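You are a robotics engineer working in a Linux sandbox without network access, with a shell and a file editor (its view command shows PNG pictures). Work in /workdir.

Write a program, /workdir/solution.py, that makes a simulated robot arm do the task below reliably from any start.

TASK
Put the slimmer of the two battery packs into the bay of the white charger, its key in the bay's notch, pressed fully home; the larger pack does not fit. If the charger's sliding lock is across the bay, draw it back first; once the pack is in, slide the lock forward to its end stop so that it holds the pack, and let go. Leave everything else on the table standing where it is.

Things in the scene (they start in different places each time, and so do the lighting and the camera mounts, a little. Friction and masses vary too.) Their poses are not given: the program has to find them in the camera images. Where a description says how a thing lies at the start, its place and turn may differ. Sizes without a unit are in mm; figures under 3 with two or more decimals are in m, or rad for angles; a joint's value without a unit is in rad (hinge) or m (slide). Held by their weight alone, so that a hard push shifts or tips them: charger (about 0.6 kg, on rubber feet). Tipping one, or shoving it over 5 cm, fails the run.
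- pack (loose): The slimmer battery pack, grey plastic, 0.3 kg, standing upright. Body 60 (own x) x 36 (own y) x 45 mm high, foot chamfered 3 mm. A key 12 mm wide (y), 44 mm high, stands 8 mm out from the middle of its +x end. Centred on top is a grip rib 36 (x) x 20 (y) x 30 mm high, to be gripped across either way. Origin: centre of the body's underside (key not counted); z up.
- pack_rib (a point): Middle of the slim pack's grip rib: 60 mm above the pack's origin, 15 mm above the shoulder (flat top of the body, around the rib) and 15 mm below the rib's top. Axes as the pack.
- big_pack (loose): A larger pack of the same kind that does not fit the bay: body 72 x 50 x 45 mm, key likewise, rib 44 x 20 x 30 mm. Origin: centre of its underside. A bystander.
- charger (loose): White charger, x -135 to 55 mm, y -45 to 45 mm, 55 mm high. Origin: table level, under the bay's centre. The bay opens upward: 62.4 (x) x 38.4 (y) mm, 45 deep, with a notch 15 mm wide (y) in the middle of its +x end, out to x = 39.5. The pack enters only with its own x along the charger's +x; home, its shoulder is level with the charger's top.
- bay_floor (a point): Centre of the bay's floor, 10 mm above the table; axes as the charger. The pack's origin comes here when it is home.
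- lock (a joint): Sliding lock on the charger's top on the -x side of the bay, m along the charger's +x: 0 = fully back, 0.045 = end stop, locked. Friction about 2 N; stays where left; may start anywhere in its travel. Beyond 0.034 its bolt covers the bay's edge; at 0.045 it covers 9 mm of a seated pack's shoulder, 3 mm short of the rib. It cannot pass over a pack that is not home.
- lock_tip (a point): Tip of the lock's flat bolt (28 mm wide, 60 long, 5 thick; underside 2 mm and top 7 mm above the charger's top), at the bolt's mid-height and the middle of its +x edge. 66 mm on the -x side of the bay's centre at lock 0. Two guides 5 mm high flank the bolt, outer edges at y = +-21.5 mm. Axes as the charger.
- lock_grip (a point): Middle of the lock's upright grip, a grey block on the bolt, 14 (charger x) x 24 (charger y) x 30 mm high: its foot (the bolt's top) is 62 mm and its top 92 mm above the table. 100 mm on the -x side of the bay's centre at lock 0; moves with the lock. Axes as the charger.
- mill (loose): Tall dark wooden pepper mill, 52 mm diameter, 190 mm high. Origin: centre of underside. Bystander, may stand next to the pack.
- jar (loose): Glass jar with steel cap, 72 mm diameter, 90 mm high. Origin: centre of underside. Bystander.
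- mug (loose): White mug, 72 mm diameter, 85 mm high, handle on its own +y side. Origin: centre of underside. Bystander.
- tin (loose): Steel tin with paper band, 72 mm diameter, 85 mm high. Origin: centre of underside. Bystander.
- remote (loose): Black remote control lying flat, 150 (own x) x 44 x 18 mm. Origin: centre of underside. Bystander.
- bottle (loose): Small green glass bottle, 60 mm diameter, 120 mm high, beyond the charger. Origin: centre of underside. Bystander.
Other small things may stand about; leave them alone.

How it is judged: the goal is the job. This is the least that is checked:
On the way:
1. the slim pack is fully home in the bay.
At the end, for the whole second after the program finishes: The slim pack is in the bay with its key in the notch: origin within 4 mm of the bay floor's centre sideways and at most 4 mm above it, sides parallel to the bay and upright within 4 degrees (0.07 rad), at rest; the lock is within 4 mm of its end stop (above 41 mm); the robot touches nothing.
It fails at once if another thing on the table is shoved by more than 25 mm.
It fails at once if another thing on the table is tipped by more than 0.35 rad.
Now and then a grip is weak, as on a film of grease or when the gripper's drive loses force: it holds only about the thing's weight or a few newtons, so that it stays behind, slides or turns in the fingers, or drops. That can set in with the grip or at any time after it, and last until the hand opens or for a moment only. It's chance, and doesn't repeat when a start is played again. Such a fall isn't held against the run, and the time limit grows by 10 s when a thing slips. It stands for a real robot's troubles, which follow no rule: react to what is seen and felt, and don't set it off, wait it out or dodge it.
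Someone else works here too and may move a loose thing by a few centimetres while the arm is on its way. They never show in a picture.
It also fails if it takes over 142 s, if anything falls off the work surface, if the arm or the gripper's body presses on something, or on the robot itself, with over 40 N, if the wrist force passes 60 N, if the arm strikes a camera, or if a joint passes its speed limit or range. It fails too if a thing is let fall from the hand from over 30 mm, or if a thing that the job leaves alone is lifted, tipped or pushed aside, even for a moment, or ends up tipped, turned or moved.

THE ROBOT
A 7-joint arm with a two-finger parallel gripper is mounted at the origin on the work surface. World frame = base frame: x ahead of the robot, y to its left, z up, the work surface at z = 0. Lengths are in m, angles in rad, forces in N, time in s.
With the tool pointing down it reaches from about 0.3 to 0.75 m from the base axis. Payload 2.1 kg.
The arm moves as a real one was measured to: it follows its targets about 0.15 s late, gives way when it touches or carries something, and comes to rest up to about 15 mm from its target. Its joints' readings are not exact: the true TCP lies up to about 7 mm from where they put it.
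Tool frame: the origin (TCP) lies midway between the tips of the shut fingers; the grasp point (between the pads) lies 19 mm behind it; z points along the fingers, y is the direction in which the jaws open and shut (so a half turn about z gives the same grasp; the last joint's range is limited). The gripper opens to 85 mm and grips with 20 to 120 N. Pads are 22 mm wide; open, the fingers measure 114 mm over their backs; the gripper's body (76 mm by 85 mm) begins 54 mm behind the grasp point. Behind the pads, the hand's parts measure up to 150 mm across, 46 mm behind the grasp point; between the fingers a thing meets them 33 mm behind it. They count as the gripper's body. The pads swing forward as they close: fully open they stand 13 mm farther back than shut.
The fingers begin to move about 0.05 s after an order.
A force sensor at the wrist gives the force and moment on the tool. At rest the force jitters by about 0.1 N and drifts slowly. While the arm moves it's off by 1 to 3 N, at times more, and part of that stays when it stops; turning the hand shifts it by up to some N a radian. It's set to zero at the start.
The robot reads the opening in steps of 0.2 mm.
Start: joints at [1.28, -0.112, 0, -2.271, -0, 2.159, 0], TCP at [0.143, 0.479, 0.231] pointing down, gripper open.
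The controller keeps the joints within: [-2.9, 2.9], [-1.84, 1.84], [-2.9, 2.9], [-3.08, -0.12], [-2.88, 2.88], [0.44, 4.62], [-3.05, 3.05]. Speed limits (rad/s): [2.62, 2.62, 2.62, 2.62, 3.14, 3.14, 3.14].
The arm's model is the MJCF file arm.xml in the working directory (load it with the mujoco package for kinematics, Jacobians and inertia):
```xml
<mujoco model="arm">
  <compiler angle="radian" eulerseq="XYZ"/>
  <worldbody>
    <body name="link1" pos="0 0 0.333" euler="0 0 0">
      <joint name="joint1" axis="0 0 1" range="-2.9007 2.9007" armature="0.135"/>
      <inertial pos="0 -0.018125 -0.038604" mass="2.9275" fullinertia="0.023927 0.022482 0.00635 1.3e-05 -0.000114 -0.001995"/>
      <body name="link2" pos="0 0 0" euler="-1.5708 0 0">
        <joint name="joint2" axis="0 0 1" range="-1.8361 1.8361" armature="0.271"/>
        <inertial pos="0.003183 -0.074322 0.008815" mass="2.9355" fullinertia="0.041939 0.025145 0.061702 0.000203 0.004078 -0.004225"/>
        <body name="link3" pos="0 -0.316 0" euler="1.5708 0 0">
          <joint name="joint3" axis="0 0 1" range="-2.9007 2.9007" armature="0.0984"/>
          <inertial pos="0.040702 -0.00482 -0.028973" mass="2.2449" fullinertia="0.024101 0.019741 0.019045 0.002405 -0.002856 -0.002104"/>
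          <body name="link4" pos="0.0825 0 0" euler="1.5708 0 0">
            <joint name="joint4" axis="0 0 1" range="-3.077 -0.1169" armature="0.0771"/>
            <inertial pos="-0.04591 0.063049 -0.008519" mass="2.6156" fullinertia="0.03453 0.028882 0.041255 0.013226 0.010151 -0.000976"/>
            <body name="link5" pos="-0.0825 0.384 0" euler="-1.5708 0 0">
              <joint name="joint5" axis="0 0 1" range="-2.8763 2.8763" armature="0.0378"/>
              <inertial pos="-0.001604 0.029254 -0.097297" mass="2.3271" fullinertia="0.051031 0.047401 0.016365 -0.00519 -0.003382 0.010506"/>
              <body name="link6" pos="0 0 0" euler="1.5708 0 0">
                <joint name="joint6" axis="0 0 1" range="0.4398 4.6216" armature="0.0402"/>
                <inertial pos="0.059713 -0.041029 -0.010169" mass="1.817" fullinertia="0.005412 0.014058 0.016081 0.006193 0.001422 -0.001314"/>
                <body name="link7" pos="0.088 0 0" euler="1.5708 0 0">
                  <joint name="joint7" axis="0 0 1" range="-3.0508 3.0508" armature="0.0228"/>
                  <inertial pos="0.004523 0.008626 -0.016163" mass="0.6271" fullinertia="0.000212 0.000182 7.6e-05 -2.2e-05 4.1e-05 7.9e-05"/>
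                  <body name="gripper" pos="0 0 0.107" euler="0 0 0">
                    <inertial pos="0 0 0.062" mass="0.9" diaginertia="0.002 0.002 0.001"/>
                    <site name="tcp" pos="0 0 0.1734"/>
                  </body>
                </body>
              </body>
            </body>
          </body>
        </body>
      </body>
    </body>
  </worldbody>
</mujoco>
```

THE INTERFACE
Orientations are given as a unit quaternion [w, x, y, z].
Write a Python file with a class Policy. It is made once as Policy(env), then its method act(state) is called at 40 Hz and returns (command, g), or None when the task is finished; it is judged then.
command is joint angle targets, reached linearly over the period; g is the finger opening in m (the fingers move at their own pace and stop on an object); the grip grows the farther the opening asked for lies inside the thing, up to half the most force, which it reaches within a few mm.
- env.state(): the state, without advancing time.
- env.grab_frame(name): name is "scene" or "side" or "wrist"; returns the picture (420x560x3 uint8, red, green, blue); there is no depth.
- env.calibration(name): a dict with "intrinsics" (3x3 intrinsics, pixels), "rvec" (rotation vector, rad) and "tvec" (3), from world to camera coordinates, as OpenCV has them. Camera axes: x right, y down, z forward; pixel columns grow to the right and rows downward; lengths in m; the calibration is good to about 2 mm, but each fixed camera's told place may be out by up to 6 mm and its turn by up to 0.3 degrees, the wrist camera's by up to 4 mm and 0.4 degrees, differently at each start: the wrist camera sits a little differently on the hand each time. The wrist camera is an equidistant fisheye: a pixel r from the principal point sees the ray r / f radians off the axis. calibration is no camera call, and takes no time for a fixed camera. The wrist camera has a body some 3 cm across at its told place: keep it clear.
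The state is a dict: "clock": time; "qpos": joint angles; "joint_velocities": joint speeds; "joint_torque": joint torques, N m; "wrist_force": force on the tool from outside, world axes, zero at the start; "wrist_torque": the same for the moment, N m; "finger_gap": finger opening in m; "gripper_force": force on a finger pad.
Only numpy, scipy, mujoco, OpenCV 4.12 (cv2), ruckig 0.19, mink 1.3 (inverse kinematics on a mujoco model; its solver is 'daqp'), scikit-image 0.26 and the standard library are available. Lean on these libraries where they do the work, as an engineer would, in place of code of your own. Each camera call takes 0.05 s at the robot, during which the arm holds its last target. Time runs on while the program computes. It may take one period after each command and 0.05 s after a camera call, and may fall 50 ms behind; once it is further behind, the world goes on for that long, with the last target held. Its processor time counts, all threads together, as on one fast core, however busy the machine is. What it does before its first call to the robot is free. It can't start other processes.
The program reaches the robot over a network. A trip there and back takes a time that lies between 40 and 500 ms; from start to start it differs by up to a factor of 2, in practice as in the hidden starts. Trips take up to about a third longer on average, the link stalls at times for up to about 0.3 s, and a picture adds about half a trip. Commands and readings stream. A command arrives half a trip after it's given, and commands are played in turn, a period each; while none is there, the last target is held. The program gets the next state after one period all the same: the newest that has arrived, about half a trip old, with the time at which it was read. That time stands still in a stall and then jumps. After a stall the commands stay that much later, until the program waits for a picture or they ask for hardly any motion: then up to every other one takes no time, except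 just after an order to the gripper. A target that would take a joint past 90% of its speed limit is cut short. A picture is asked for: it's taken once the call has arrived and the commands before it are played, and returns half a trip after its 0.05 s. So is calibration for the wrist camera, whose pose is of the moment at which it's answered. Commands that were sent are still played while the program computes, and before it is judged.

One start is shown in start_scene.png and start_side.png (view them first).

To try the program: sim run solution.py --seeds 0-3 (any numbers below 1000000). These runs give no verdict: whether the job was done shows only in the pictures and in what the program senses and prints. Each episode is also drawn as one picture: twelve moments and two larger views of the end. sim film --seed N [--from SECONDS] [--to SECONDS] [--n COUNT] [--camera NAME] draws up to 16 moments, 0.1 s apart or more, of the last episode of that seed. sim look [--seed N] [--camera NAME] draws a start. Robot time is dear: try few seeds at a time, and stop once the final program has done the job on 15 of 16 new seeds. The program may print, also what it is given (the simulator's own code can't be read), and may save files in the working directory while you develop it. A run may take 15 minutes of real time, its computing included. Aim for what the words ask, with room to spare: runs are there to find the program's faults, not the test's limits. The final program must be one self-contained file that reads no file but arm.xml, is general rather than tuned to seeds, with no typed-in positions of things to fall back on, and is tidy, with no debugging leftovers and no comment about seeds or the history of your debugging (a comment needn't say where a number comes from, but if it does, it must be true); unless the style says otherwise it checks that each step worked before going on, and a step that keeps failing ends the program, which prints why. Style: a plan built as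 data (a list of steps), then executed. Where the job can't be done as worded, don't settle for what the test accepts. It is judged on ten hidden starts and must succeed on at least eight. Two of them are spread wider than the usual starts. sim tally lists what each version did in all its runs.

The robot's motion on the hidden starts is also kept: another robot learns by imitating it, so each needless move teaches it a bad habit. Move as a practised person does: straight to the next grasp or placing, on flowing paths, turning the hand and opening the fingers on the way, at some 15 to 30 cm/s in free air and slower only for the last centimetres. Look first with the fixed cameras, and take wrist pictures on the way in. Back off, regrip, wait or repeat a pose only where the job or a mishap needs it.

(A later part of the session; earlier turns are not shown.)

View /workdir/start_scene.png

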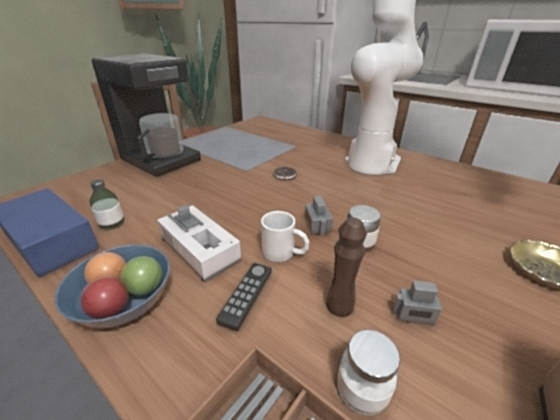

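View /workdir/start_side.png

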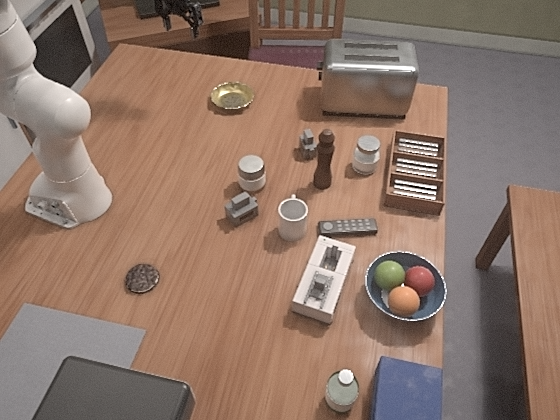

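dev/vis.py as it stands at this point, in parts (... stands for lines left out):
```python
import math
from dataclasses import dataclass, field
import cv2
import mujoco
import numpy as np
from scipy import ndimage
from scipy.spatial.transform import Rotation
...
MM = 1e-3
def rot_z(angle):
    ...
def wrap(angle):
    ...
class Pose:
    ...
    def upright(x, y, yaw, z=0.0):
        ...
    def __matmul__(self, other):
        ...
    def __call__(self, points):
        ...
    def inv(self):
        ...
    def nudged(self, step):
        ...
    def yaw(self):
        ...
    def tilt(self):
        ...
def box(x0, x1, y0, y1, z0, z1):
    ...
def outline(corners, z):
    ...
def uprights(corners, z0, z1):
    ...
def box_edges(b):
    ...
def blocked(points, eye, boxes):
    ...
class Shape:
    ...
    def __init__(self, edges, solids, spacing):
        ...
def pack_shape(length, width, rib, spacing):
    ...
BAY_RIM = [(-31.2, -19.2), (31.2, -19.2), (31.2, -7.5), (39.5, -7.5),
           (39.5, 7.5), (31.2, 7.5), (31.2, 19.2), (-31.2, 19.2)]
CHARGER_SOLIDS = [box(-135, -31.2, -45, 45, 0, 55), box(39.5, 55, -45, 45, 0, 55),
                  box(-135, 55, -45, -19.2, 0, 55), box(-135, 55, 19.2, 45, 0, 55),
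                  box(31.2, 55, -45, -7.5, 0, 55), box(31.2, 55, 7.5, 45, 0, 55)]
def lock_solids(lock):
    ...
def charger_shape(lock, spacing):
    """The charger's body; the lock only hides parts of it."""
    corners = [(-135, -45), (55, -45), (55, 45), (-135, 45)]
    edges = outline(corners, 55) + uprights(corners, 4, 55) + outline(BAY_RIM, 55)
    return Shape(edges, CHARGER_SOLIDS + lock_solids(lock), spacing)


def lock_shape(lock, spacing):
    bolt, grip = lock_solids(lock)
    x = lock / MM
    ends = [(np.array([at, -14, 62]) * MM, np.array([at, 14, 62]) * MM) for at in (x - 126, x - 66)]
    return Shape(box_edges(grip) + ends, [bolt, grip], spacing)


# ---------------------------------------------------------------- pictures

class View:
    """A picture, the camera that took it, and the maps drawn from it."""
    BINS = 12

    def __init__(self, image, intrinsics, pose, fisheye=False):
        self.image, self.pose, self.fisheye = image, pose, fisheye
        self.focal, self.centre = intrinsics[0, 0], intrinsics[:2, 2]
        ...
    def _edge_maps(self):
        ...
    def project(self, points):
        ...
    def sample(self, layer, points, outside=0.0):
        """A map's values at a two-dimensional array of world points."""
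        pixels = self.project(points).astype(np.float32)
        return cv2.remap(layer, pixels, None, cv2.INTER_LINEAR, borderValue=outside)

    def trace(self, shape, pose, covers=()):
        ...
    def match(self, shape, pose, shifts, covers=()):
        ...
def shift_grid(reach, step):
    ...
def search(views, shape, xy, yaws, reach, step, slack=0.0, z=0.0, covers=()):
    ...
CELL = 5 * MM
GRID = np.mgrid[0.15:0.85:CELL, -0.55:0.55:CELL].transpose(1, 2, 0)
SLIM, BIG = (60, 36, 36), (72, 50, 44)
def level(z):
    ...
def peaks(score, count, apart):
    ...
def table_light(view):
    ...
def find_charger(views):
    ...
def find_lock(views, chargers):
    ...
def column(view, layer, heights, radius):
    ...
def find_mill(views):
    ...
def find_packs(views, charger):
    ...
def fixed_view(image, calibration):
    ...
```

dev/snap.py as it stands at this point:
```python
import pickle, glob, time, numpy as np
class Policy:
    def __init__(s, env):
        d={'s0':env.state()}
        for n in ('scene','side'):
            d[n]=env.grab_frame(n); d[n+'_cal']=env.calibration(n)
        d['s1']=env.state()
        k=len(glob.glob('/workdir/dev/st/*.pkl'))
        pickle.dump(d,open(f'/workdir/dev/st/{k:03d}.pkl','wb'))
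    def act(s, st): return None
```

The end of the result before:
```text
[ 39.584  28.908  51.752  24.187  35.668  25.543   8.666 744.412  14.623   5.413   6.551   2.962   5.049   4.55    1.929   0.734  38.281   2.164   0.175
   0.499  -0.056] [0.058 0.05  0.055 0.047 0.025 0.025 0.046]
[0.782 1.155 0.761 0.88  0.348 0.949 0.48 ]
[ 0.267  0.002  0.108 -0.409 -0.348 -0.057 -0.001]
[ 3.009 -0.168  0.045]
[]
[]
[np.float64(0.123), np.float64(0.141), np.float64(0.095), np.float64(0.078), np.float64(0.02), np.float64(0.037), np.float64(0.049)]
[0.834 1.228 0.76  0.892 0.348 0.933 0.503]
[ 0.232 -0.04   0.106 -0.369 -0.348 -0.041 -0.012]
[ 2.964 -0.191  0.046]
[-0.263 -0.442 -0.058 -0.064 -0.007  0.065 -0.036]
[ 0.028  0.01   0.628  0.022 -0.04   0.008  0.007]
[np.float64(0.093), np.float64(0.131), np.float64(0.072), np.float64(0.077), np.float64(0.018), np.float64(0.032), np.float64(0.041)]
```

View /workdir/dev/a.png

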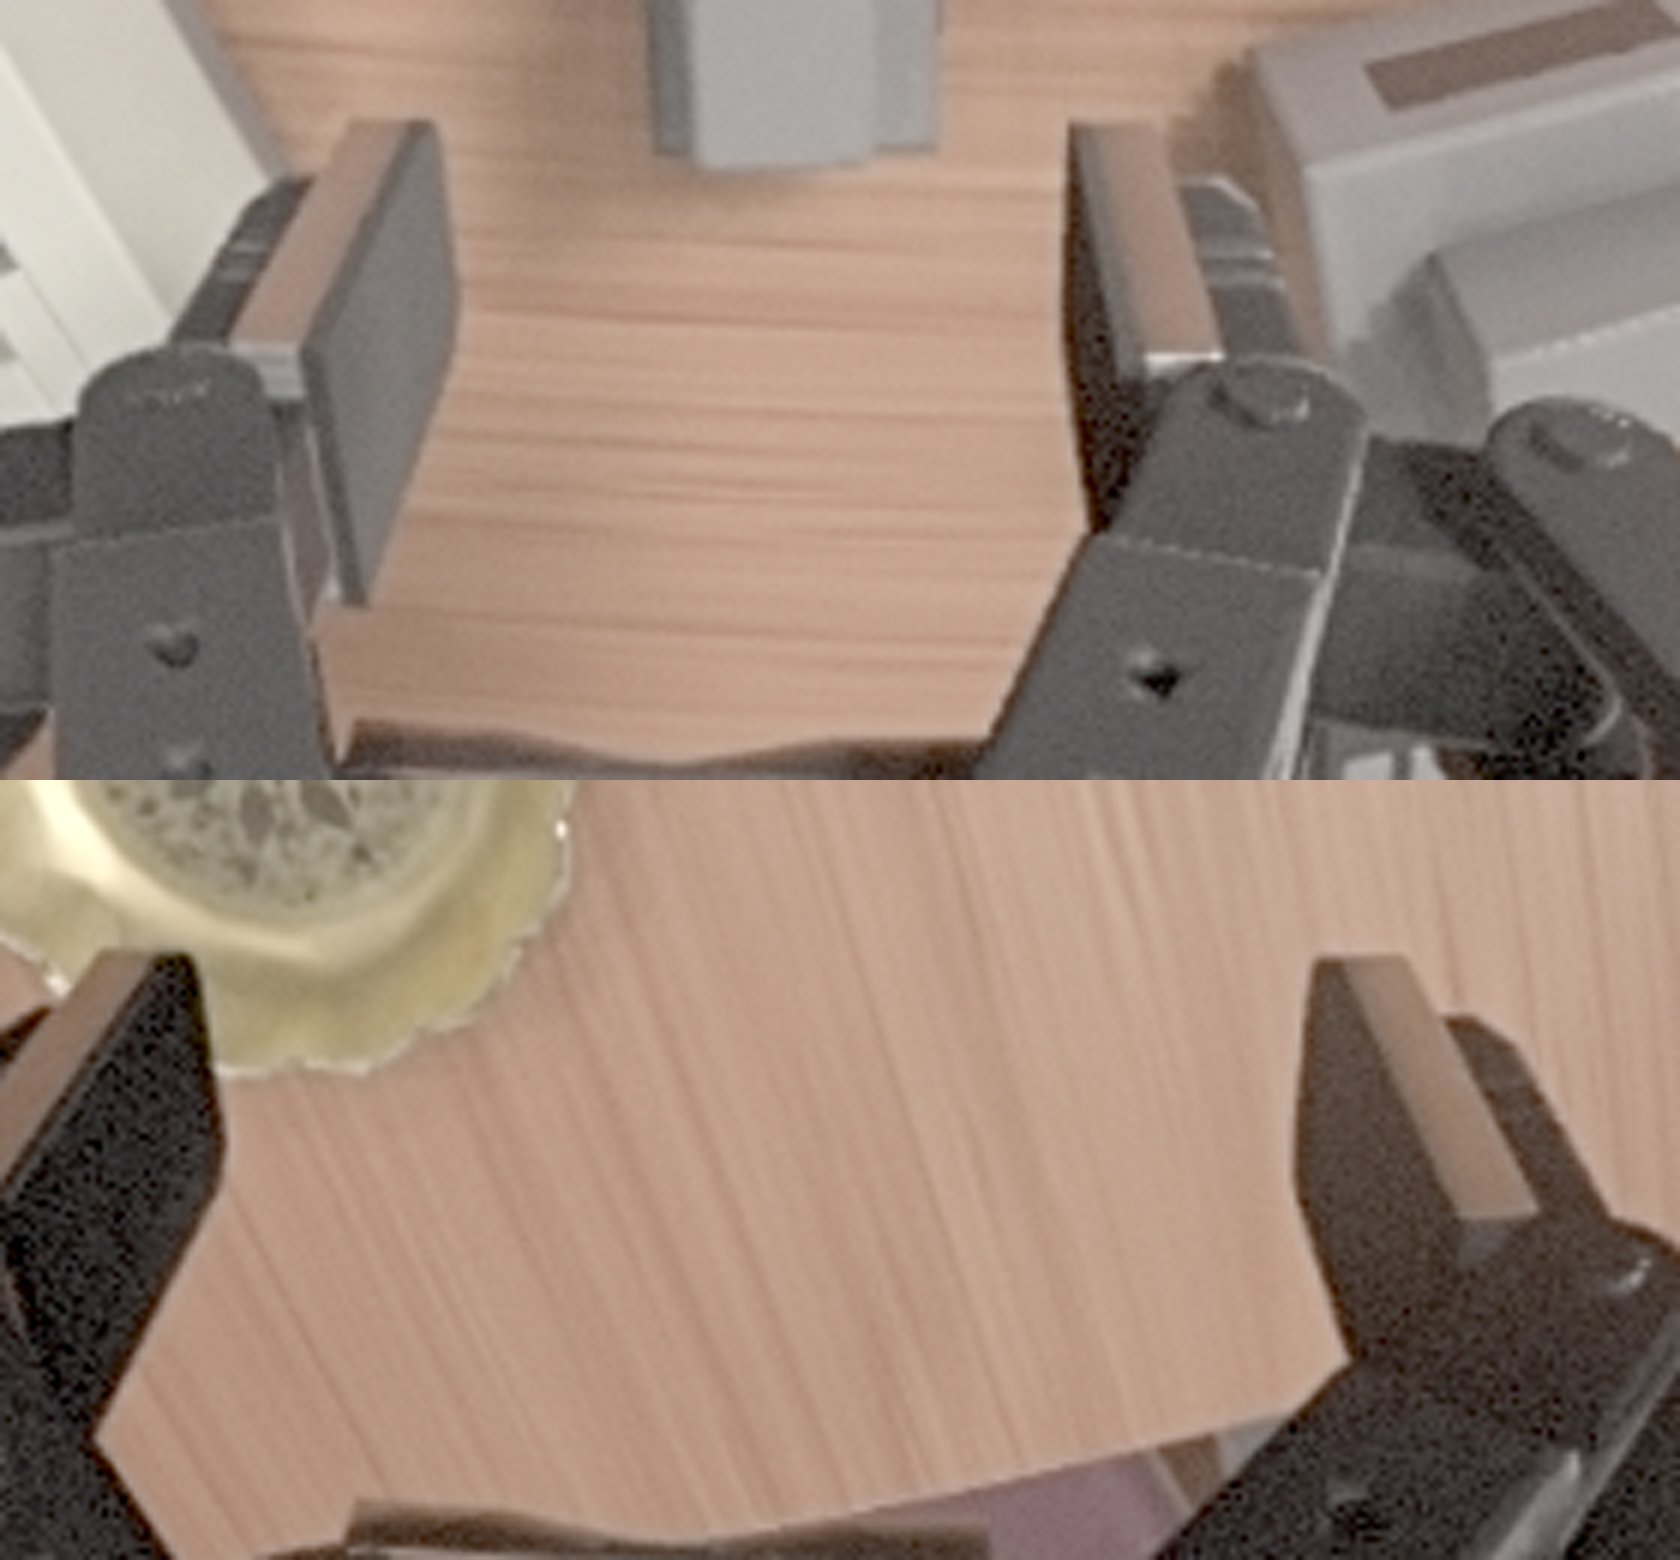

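```bash
cd /workdir; cat > dev/p1.py <<'E'
"""Put the slim battery pack into the charger's bay and slide the lock over it.

The fixed cameras give a first map of the table. Wrist pictures on the way in give the fine
poses, by fitting the things' edges. The arm is soft and its link is slow, so friction and load
are learnt from the joint torques and fed forward. PLAN, at the end, lists the steps.
"""
import itertools
import math
from dataclasses import dataclass, field
from typing import Callable

import cv2
import mink
import mujoco
import numpy as np
import ruckig
from scipy import ndimage
from scipy.spatial.transform import Rotation

cv2.setNumThreads(1)
MM = 1e-3
DEG = math.pi / 180
PERIOD = 1 / 40
UP = np.array([0.0, 0.0, 1.0])


# ---------------------------------------------------------------- geometry

def rot_z(angle):
    c, s = math.cos(angle), math.sin(angle)
    return np.array([[c, -s, 0], [s, c, 0], [0, 0, 1.0]])


def rot(vector):
    return Rotation.from_rotvec(vector).as_matrix()


def wrap(angle):
    return (angle + math.pi) % (2 * math.pi) - math.pi


@dataclass
class Pose:
    R: np.ndarray
    p: np.ndarray

    @staticmethod
    def upright(x, y, z, yaw=0.0):
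        return Pose(rot_z(yaw), np.array([x, y, z], float))

    def __matmul__(self, other):
        return Pose(self.R @ other.R, self.R @ other.p + self.p)

    def __call__(self, points):
        return np.asarray(points, float) @ self.R.T + self.p

    def inv(self):
        return Pose(self.R.T, -self.R.T @ self.p)

    def shifted(self, shift):
        return Pose(self.R, self.p + shift)

    def turned(self, yaw):
        return Pose(rot_z(yaw) @ self.R, self.p)

    @property
    def yaw(self):
        return math.atan2(self.R[1, 0], self.R[0, 0])

    @property
    def tilt(self):
        return math.acos(np.clip(self.R[2, 2], -1, 1))


# ---------------------------------------------------------------- the things' shapes (sizes in mm)

def box(x0, x1, y0, y1, z0, z1):
    return np.array([[x0, y0, z0], [x1, y1, z1]]) * MM


def line(a, b):
    return [(np.array(a) * MM, np.array(b) * MM)]


def outline(corners, z):
    return [edge for a, b in zip(corners, corners[1:] + corners[:1]) for edge in line((*a, z), (*b, z))]


def prism(corners, z0, z1):
    uprights = [edge for corner in corners for edge in line((*corner, z0), (*corner, z1))]
    return outline(corners, z0) + outline(corners, z1) + uprights


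def rectangle(x0, x1, y0, y1):
    return [(x0, y0), (x1, y0), (x1, y1), (x0, y1)]


def hidden(points, eye, boxes):
    """Which points the boxes hide from the eye, all given in one frame."""
    ray = eye - points
    ray = np.where(np.abs(ray) < 1e-9, 1e-9, ray)[:, None]
    near = (boxes[:, 0] + 0.1 * MM - points[:, None]) / ray
    far = (boxes[:, 1] - 0.1 * MM - points[:, None]) / ray
    enter, leave = np.minimum(near, far).max(2), np.maximum(near, far).min(2)
    return ((enter < leave) & (leave > 0)).any(1)


class Shape:
    """A thing as points along its edges, and the boxes it is made of."""

    def __init__(self, edges, solids, spacing):
        points, tangents = [], []
        for a, b in edges:
            length = np.linalg.norm(b - a)
            n = max(1, round(length / (spacing * MM)))
            points.append(a + np.outer((np.arange(n) + 0.5) / n, b - a))
            tangents.append(np.tile((b - a) / length, (n, 1)))
        self.points, self.tangents = np.vstack(points), np.vstack(tangents)
        self.solids = np.array(solids)


def pack_shape(length, width, rib, spacing):
    x, y = length / 2, width / 2
    corners = [(-x, -y), (x, -y), (x, -6), (x + 8, -6), (x + 8, 6), (x, 6), (x, y), (-x, y)]
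    edges = prism(corners, 2.5, 45) + prism(rectangle(-rib / 2, rib / 2, -10, 10), 45, 75)
    solids = [box(-x, x, -y, y, 2.5, 45), box(x - 1, x + 8, -6, 6, 2.5, 45), box(-rib / 2, rib / 2, -10, 10, 44, 75)]
    return Shape(edges, solids, spacing)


def lock_shape(travel, spacing):
    x = travel / MM
    ends = line((x - 126, -14, 62), (x - 126, 14, 62)) + line((x - 66, -14, 62), (x - 66, 14, 62))
    solids = [box(x - 126, x - 66, -14, 14, 57, 62), box(x - 107, x - 93, -12, 12, 61, 92)]
    return Shape(prism(rectangle(x - 107, x - 93, -12, 12), 62, 92) + ends, solids, spacing)


def charger_shape(travel, spacing):
    """The charger's body; the lock only hides parts of it."""
    corners = rectangle(-135, 55, -45, 45)
    rim = [(-31.2, -19.2), (31.2, -19.2), (31.2, -7.5), (39.5, -7.5),
           (39.5, 7.5), (31.2, 7.5), (31.2, 19.2), (-31.2, 19.2)]
    uprights = [edge for corner in corners for edge in line((*corner, 4), (*corner, 55))]
    solids = [box(-135, 55, -45, 45, 0, 55), *lock_shape(travel, 30).solids]
    return Shape(outline(corners, 55) + outline(rim, 55) + uprights, solids, spacing)


def pad_setback(gap):
    """How far, in mm, the fingertips stand behind the TCP: the pads swing on an arc."""
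    return 56.8 - math.sqrt(57.15 ** 2 - (gap / MM / 2 - 6) ** 2)


def pads_shape(gap):
    """The pads' inner outlines near their tips, in the tool frame."""
    half, tip = gap / MM / 2, -pad_setback(gap)
    edges = []
    for y, back in ((half, half + 6), (-half, -half - 6)):
        edges += line((-10, y, tip), (10, y, tip)) + line((11, y, tip - 1), (11, y, tip - 22))
        edges += line((-11, y, tip), (-11, back, tip))
    return Shape(edges, [box(-38, 38, -43, 43, -170, -73)], 1)


def hand_solids(gap):
    """Boxes around the fingers, their links, the gripper's body and the camera, in the tool frame."""
    half, tip = gap / MM / 2, -pad_setback(gap)
    parts = [box(-38, 38, -43, 43, -230, -73), box(-96, -38, -28, 20, -170, -123)]
    for x, inner, outer, low in ((12, half - 0.5, half + 15, 0), (14, half, half + 26, 20),
                                 (20, half - 1, half + 30, 36), (20, min(half, 12), 62 + 0.3 * half, 55)):
        parts += [box(-x, x, inner, outer, -110, tip - low), box(-x, x, -outer, -inner, -110, tip - low)]
    return np.array(parts)


SLIM, BIG = (60, 36, 36), (72, 50, 44)
PACK, BIG_PACK = pack_shape(*SLIM, 2), pack_shape(*BIG, 2)
ROUGH_PACKS = [pack_shape(*size, 6) for size in (SLIM, BIG)]
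LOCK_STOP = 45 * MM


# ---------------------------------------------------------------- pictures

class View:
    """A picture, the camera that took it, and the maps drawn from it."""
    BINS = 12

    def __init__(self, image, intrinsics, pose, fisheye=False):
        self.image, self.pose, self.fisheye = image, pose, fisheye
        self.focal, self.centre = intrinsics[0, 0], intrinsics[:2, 2]
        self.covers = []  # (frame, boxes) that stand in front of the things
        red, green, blue = cv2.split(cv2.GaussianBlur(image.astype(np.float32), (0, 0), 0.7))
        self.light = (red + green + blue) / 3
        warmth = (red - blue) / (red + blue + 10)
        # The table's wood is red by ratio even in shade, and red by difference even under glare.
        self.plain = 1 - np.clip(np.maximum((warmth - 0.10) / 0.07, (red - blue - 28) / 16), 0, 1)
        self.channels = np.dstack([np.log(self.light + 25), 2 * warmth])
        self.edges = self._edge_maps()

    def _edge_maps(self):
        """Edge strength in 0..1, for each direction of the edge's normal."""
        gx, gy = (cv2.split(cv2.Sobel(self.channels, cv2.CV_32F, *order, scale=1 / 8)) for order in ((1, 0), (0, 1)))
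        xx, yy, xy = (a[0] * b[0] + a[1] * b[1] for a, b in ((gx, gx), (gy, gy), (gx, gy)))
        power = xx + yy + 1e-9
        strength = np.sqrt(power)
        strength /= strength + 0.04
        cos, sin = (xx - yy) / power, 2 * xy / power
        maps = np.empty((self.BINS,) + power.shape, np.float32)
        for k in range(self.BINS):
            angle = 2 * math.pi * k / self.BINS
            along = np.maximum(cos * math.cos(angle) + sin * math.sin(angle), 0)
            maps[k] = strength * along * along
        return maps

    def project(self, points):
        local = (points - self.pose.p) @ self.pose.R
        if not self.fisheye:
            return self.centre + self.focal * local[..., :2] / local[..., 2:]
        off_axis = np.hypot(local[..., :1], local[..., 1:2]) + 1e-12
        return self.centre + self.focal * local[..., :2] * np.arctan2(off_axis, local[..., 2:]) / off_axis

    def sample(self, layer, points, outside=0.0):
        """A map's values at a two-dimensional array of world points."""
        return cv2.remap(layer, self.project(points).astype(np.float32), None, cv2.INTER_LINEAR, borderValue=outside)

    def trace(self, shape, pose):
        """The shape's visible edge points: in the world, in the picture, their normals and lengths there."""
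        seen = ~hidden(shape.points, pose.inv()(self.pose.p), shape.solids)
        points, tangents = pose(shape.points[seen]), shape.tangents[seen] @ pose.R.T
        for frame, boxes in self.covers:
            into = frame.inv()
            seen = ~hidden(into(points), into(self.pose.p), boxes)
            points, tangents = points[seen], tangents[seen]
        pixels = self.project(points)
        along = self.project(points + MM * tangents) - pixels
        length = np.linalg.norm(along, axis=1) + 1e-9
        normals = np.c_[-along[:, 1], along[:, 0]] / length[:, None]
        inside = ((pixels > 3) & (pixels < np.array(self.light.shape[::-1]) - 4)).all(1)
        return points[inside], pixels[inside], normals[inside], length[inside]

    def slopes(self, points, pixels):
        """How the points' pixels move per metre along each world axis: (3, n, 2)."""
        return (self.project(points + MM * np.eye(3)[:, None]) - pixels) / MM

    def match(self, shape, pose, shifts=np.zeros((1, 3))):
        """How well the shape's edges meet the picture's, for each shift of the pose."""
        points, pixels, normals, length = self.trace(shape, pose)
        if len(points) < 8:
            return np.zeros(len(shifts))
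        terms = np.concatenate([self.slopes(points, pixels), pixels[None]]).astype(np.float32)
        basis = np.c_[shifts, np.ones(len(shifts))].astype(np.float32)
        bins = np.rint(np.arctan2(normals[:, 1], normals[:, 0]) / math.pi * self.BINS) % self.BINS
        height, width = self.light.shape
        rows = np.clip(basis @ terms[..., 1], 0, height - 1) + np.float32(bins * height)
        found = cv2.remap(self.edges.reshape(-1, width), basis @ terms[..., 0], rows, cv2.INTER_LINEAR)
        return found @ length / length.sum()

    def edge_offsets(self, pixels, normals, reach):
        """The offset along each normal, in pixels, of the strongest edge near by, and its strength."""
        steps = np.arange(-2 * reach - 2, 2 * reach + 3) / 2
        along = normals[:, ::-1] * [1, -1]
        spots = pixels[:, None] + steps[:, None] * normals[:, None]
        profile = np.mean([cv2.remap(self.channels, np.float32(spots + side * along[:, None]), None, cv2.INTER_LINEAR,
                                     borderMode=cv2.BORDER_REPLICATE) for side in (-1, 0, 1)], 0)
        slope, steps = np.linalg.norm(profile[:, 2:] - profile[:, :-2], axis=2), steps[1:-1]
        left, middle, right = slope[:, :-2], slope[:, 1:-1], slope[:, 2:]
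        appeal = (middle >= np.maximum(left, right)) * middle * np.exp(-(steps[1:-1] / reach) ** 2)
        row, k = np.arange(len(pixels)), appeal.argmax(1)
        left, middle, right = left[row, k], middle[row, k], right[row, k]
        between = np.clip((right - left) / (2 * (2 * middle - left - right) + 1e-9), -0.5, 0.5)
        return steps[k + 1] + between / 2, middle * (appeal[row, k] > 0)

    def refine(self, shape, pose, prior, spread):
        """Fit a pose to the edges, held to the prior by the spread of its shift and turn in its own axes."""
        stiffness = np.diag(1 / np.square(spread))
        for reach in (3, 3, 2, 2, 2, 2):
            points, pixels, normals, length = self.trace(shape, pose)
            if len(points) < 8:
                break
            offsets, strength = self.edge_offsets(pixels, normals, reach)
            shift = np.einsum("kni,ni->nk", self.slopes(points, pixels), normals) @ pose.R
            jacobian = np.c_[shift, np.cross(pose.inv()(points), shift)]
            weight = length * strength ** 2 / (strength ** 2 + 0.04 ** 2) / (1 + (2.5 * offsets / reach) ** 2)
            back = pose.inv() @ prior
            pull = np.r_[back.p, Rotation.from_matrix(back.R).as_rotvec()]
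            weighted = jacobian.T * weight * 0.5
            step = np.linalg.solve(weighted @ jacobian + stiffness, weighted @ offsets + stiffness @ pull)
            pose = pose @ Pose(rot(step[3:]), step[:3])
        return pose


def spread(shift_mm, turn_deg):
    return np.r_[np.broadcast_to(shift_mm, 3) * MM, np.broadcast_to(turn_deg, 3) * DEG]


def shift_grid(reach, step):
    """Level shifts on a square grid."""
    n = round(reach / step)
    return np.mgrid[-n:n + 1, -n:n + 1, 0:1].reshape(3, -1).T * step


@dataclass
class Fit:
    pose: Pose
    score: float
    each: list  # the pose as each view has it


def search(views, shape, pose, turns, reach, step, slack=0.0):
    """The best fit among turns about the vertical and level shifts of a pose.

    The views may disagree by the slack, as their calibrations do.
    """
    shifts = shift_grid(reach, step)
    side, window = math.isqrt(len(shifts)), 2 * round(slack / step) + 1
    scores = np.array([[view.match(shape, pose.turned(turn), shifts) for turn in turns] for view in views])
    eased = ndimage.maximum_filter(scores.reshape(len(views), -1, side, side), size=(1, 1, window, window))
    total = eased.mean(0).reshape(len(turns), -1)
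    k, best = np.unravel_index(total.argmax(), total.shape)
    near = np.abs(shifts - shifts[best]).max(1) <= window * step / 2
    each = [shifts[np.where(near, score[k], -1).argmax()] for score in scores]
    pose = pose.turned(turns[k])
    return Fit(pose.shifted(np.mean(each, 0)), float(total[k, best]), [pose.shifted(shift) for shift in each])


def best(fits):
    return max(fits, key=lambda fit: fit.score)


def fan(reach_deg, step_deg):
    return np.arange(-reach_deg, reach_deg + step_deg / 2, step_deg) * DEG


def read_lock(views, chargers):
    """The lock's travel and how well it shows."""
    travels = np.arange(-2, 47.1, 0.25) * MM
    score = np.zeros(len(travels))
    for part in np.array_split(np.arange(len(travels)), 5):
        middle = travels[part].mean()
        shape = lock_shape(middle, 2)
        score[part] = np.mean([view.match(shape, pose, np.outer(travels[part] - middle, pose.R[:, 0]))
                               for view, pose in zip(views, chargers)], 0)
    return float(travels[score.argmax()]), float(score.max())


# ---------------------------------------------------------------- the table, from the fixed cameras

CELL = 5 * MM
GRID = np.mgrid[0.15:0.85:CELL, -0.6:0.6:CELL].transpose(1, 2, 0)


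def level(z):
    return np.dstack([GRID, np.full(GRID.shape[:2], z)])


def peaks(score, count, apart):
    """The grid's best cells, as (row, column)."""
    score, found = score.copy(), []
    for _ in range(count):
        found.append(np.unravel_index(score.argmax(), score.shape))
        score[np.linalg.norm(GRID - GRID[found[-1]], axis=2) < apart] = -np.inf
    return found


def brightness(view):
    """The picture's lightness as a share of the table's."""
    return view.light / np.median(view.sample(view.light, level(0.0)[30:110, 60:180]))


def column_contrast(view, layer, heights, surround):
    """For each cell: a map's mean over a column standing there, less that of the columns around it."""
    mean = np.mean([view.sample(layer, level(z)) for z in heights], 0)
    return cv2.GaussianBlur(mean, (0, 0), 1.5) - 0.65 * cv2.GaussianBlur(mean, (0, 0), surround / CELL)


def find_charger(views):
    """The charger's fit and its lock's travel."""
    white = np.mean([view.sample(view.plain * np.clip(brightness(view) - 0.6, 0, 0.7), level(55 * MM))
                     for view in views], 0)
    cells = np.mgrid[-25:26, -25:26].transpose(1, 2, 0) * CELL
    yaws, responses = np.arange(0, 180, 10) * DEG, []
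    for yaw in yaws:
        x, y = np.abs(cells @ rot_z(yaw)[:2, :2]).transpose(2, 0, 1) / MM
        top = (x < 95) & (y < 45)
        face, around = top & ((x > 80) | (y > 22)), (x < 115) & (y < 65) & ~top
        responses.append(cv2.filter2D(white, -1, np.float32(face / face.sum() - around / around.sum())))
    responses = np.dstack(responses)
    shape, fits = charger_shape(LOCK_STOP / 2, 6), []
    for cell in peaks(responses.max(2), 2, 60 * MM):
        for yaw in yaws[responses[cell].argmax()] + np.array([0, math.pi]):
            guess = Pose.upright(*GRID[cell], 0, yaw) @ Pose.upright(40 * MM, 0, 0)
            fits.append(search(views, shape, guess, fan(10, 2), 22 * MM, 2 * MM, slack=8 * MM))
    fit = best(fits)
    each = [search([view], shape, pose, fan(2, 0.5), 3 * MM, 0.5 * MM).pose for view, pose in zip(views, fit.each)]
    return fit, read_lock(views, each)[0]


def find_mill(views):
    score = sum(column_contrast(view, np.clip((0.85 - brightness(view)) / 0.3, 0, 1) * (1 - view.plain),
                                np.linspace(10, 170, 9) * MM, 35 * MM) for view in views)
    return GRID[peaks(score, 1, 0)[0]]


def within(pose, x0, x1, y0, y1):
    """The cells inside a rectangle, given in mm in a thing's frame."""
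    x, y, _ = pose.inv()(level(0.0)).transpose(2, 0, 1) / MM
    return (x > x0) & (x < x1) & (y > y0) & (y < y1)


def find_packs(views, charger):
    """Fits of the slim pack at the places that may hold it, the likeliest first."""
    grey = [column_contrast(view, view.plain * np.clip((1.35 - brightness(view)) / 0.4, 0, 1),
                            np.linspace(12, 62, 5) * MM, 45 * MM) for view in views]
    score = np.mean(grey, 0) + 0.5 * np.min(grey, 0)
    reach = np.linalg.norm(GRID, axis=2)
    score[within(charger, -145, 65, -55, 55) | (reach < 0.28) | (reach > 0.8)] = -1
    rough = [[search(views, shape, Pose.upright(*GRID[cell], 0), np.arange(0, 180, 15) * DEG,
                     20 * MM, 2.5 * MM, slack=5 * MM) for shape in ROUGH_PACKS] for cell in peaks(score, 7, 50 * MM)]
    places = []
    for pair in sorted(rough, key=lambda pair: -best(pair).score):
        if len(places) < 3 and all(np.linalg.norm(best(pair).pose.p - best(other).pose.p) > 40 * MM for other in places):
            turns = np.r_[fan(8, 4), fan(8, 4) + math.pi]
            places.append([search(views, shape, fit.pose, turns, 10 * MM, MM, slack=6 * MM)
                           for shape, fit in zip(ROUGH_PACKS, pair)])
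    places.sort(key=lambda pair: pair[1].score - 1.5 * pair[0].score)
    return [slim for slim, _ in places]


def height_map(views):
    """For each cell, the height of the column that both views show as something other than table."""
    heights = np.arange(5, 200, 10) * MM
    masks = [cv2.morphologyEx(view.plain, cv2.MORPH_CLOSE, np.ones((7, 3))) for view in views]
    filled = np.array([np.fmin(*(view.sample(mask, level(z), np.nan) for view, mask in zip(views, masks))) > 0.5
                       for z in heights])
    share = filled.cumsum(0) / np.arange(1, len(heights) + 1)[:, None, None]
    top = np.max((filled & (share > 0.6)) * (heights[:, None, None] + 5 * MM), 0)
    return cv2.dilate(cv2.morphologyEx(np.float32(top), cv2.MORPH_OPEN, np.ones((3, 3))), np.ones((3, 3)))


def camera_pose(calibration):
    return Pose(rot(np.array(calibration["rvec"], float)), np.array(calibration["tvec"], float)).inv()
E
cat > dev/t2.py <<'E'
import sys,pickle,time; sys.path.insert(0,'dev')
from p1 import *
tiles=[]
for k in range(32):
    d=pickle.load(open(f'dev/st/{k:03d}.pkl','rb'))
    t=time.process_time()
    V=[View(d[n],d[n+'_cal']['intrinsics'],camera_pose(d[n+'_cal'])) for n in('scene','side')]
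    ch,lock=find_charger(V);mill=find_mill(V);P=find_packs(V,ch.pose);H=height_map(V)
    print(k,round(time.process_time()-t,2),round(ch.score,2),round(lock*1e3,1),P[0].pose.p[:2].round(3),[round(p.score,2) for p in P],'mill d',round(np.linalg.norm(mill-P[0].pose.p[:2]),3),round(np.linalg.norm(mill-ch.pose.p[:2]),3))
    im=cv2.applyColorMap(np.uint8(H/.2*255),cv2.COLORMAP_TURBO)
    c=lambda p:tuple(int(x) for x in ((p[:2]-GRID[0,0])/CELL)[::-1])
    cv2.circle(im,c(mill),5,(255,255,255));cv2.circle(im,c(P[0].pose.p),2,(0,0,255),-1)
    tiles.append(cv2.resize(np.hstack([im,V[1].sample(V[1].image[...,::-1].copy(),level(.03))]),None,fx=1.4,fy=1.4))
cv2.imwrite('dev/a.png',np.vstack([np.hstack(tiles[i:i+3]) for i in range(0,24,3)]))
E
OMP_NUM_THREADS=1 python dev/t2.py
```

View /workdir/dev/a.png

```text
0 0.74 0.67 3.8 [ 0.497 -0.044] [0.4, 0.3, 0.38] mill d 0.267 0.384
1 0.78 0.65 16.2 [0.52  0.119] [0.37, 0.3, 0.34] mill d 0.131 0.439
2 0.76 0.62 31.0 [0.542 0.044] [0.41, 0.25, 0.3] mill d 0.109 0.299
3 0.74 0.61 33.5 [0.664 0.156] [0.43, 0.24, 0.38] mill d 0.243 0.38
4 0.8 0.62 31.5 [ 0.569 -0.025] [0.43, 0.28, 0.33] mill d 0.268 0.427
5 0.67 0.64 38.8 [0.425 0.276] [0.34, 0.27, 0.41] mill d 0.089 0.436
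6 0.68 0.64 8.0 [0.459 0.323] [0.38, 0.3, 0.31] mill d 0.253 0.272
7 0.64 0.64 16.0 [0.364 0.389] [0.44, 0.26, 0.39] mill d 0.39 0.175
8 0.63 0.68 17.8 [0.444 0.266] [0.35, 0.26, 0.38] mill d 0.27 0.187
9 0.72 0.66 31.2 [0.46  0.083] [0.34, 0.27, 0.34] mill d 0.228 0.503
10 0.76 0.67 16.0 [0.475 0.249] [0.39, 0.23, 0.39] mill d 0.138 0.377
11 0.8 0.59 10.2 [0.429 0.355] [0.37, 0.28, 0.3] mill d 0.392 0.269
12 0.78 0.63 26.0 [0.477 0.313] [0.41, 0.27, 0.36] mill d 0.26 0.255
13 0.62 0.63 42.8 [0.527 0.419] [0.43, 0.28, 0.41] mill d 0.211 0.414
14 0.56 0.65 32.0 [0.485 0.358] [0.38, 0.27, 0.33] mill d 0.353 0.308
15 0.54 0.68 17.8 [0.653 0.201] [0.39, 0.27, 0.32] mill d 0.286 0.256
16 0.57 0.65 26.2 [0.53  0.151] [0.34, 0.27, 0.33] mill d 0.129 0.19
17 0.76 0.65 22.5 [0.582 0.317] [0.4, 0.27, 0.35] mill d 0.282 0.256
18 0.73 0.65 32.2 [ 0.469 -0.058] [0.4, 0.27, 0.34] mill d 0.239 0.401
19 0.62 0.63 19.5 [0.48  0.398] [0.41, 0.24, 0.34] mill d 0.224 0.327
20 0.66 0.69 20.2 [0.633 0.246] [0.43, 0.27, 0.28] mill d 0.188 0.489
21 0.7 0.64 0.2 [0.479 0.184] [0.37, 0.27, 0.33] mill d 0.132 0.31
22 0.72 0.61 26.0 [0.563 0.104] [0.32, 0.24, 0.32] mill d 0.083 0.134
23 0.66 0.64 19.5 [ 0.54  -0.051] [0.37, 0.28, 0.33] mill d 0.412 0.542
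24 0.52 0.64 36.0 [ 0.484 -0.02 ] [0.39, 0.31, 0.34] mill d 0.355 0.581
25 0.5 0.6 0.5 [0.5   0.064] [0.36, 0.23, 0.32] mill d 0.308 0.488
26 0.68 0.69 22.2 [0.377 0.226] [0.43, 0.26, 0.33] mill d 0.248 0.285
27 0.7 0.54 25.8 [0.686 0.216] [0.41, 0.28, 0.32] mill d 0.311 0.648
28 0.6 0.67 5.2 [0.465 0.195] [0.39, 0.3, 0.29] mill d 0.167 0.164
29 0.81 0.63 34.0 [0.503 0.253] [0.41, 0.24, 0.34] mill d 0.249 0.225
30 0.66 0.63 40.0 [0.545 0.26 ] [0.41, 0.4, 0.25] mill d 0.128 0.572
31 0.79 0.69 16.5 [0.423 0.056] [0.47, 0.27, 0.33] mill d 0.134 0.195
```

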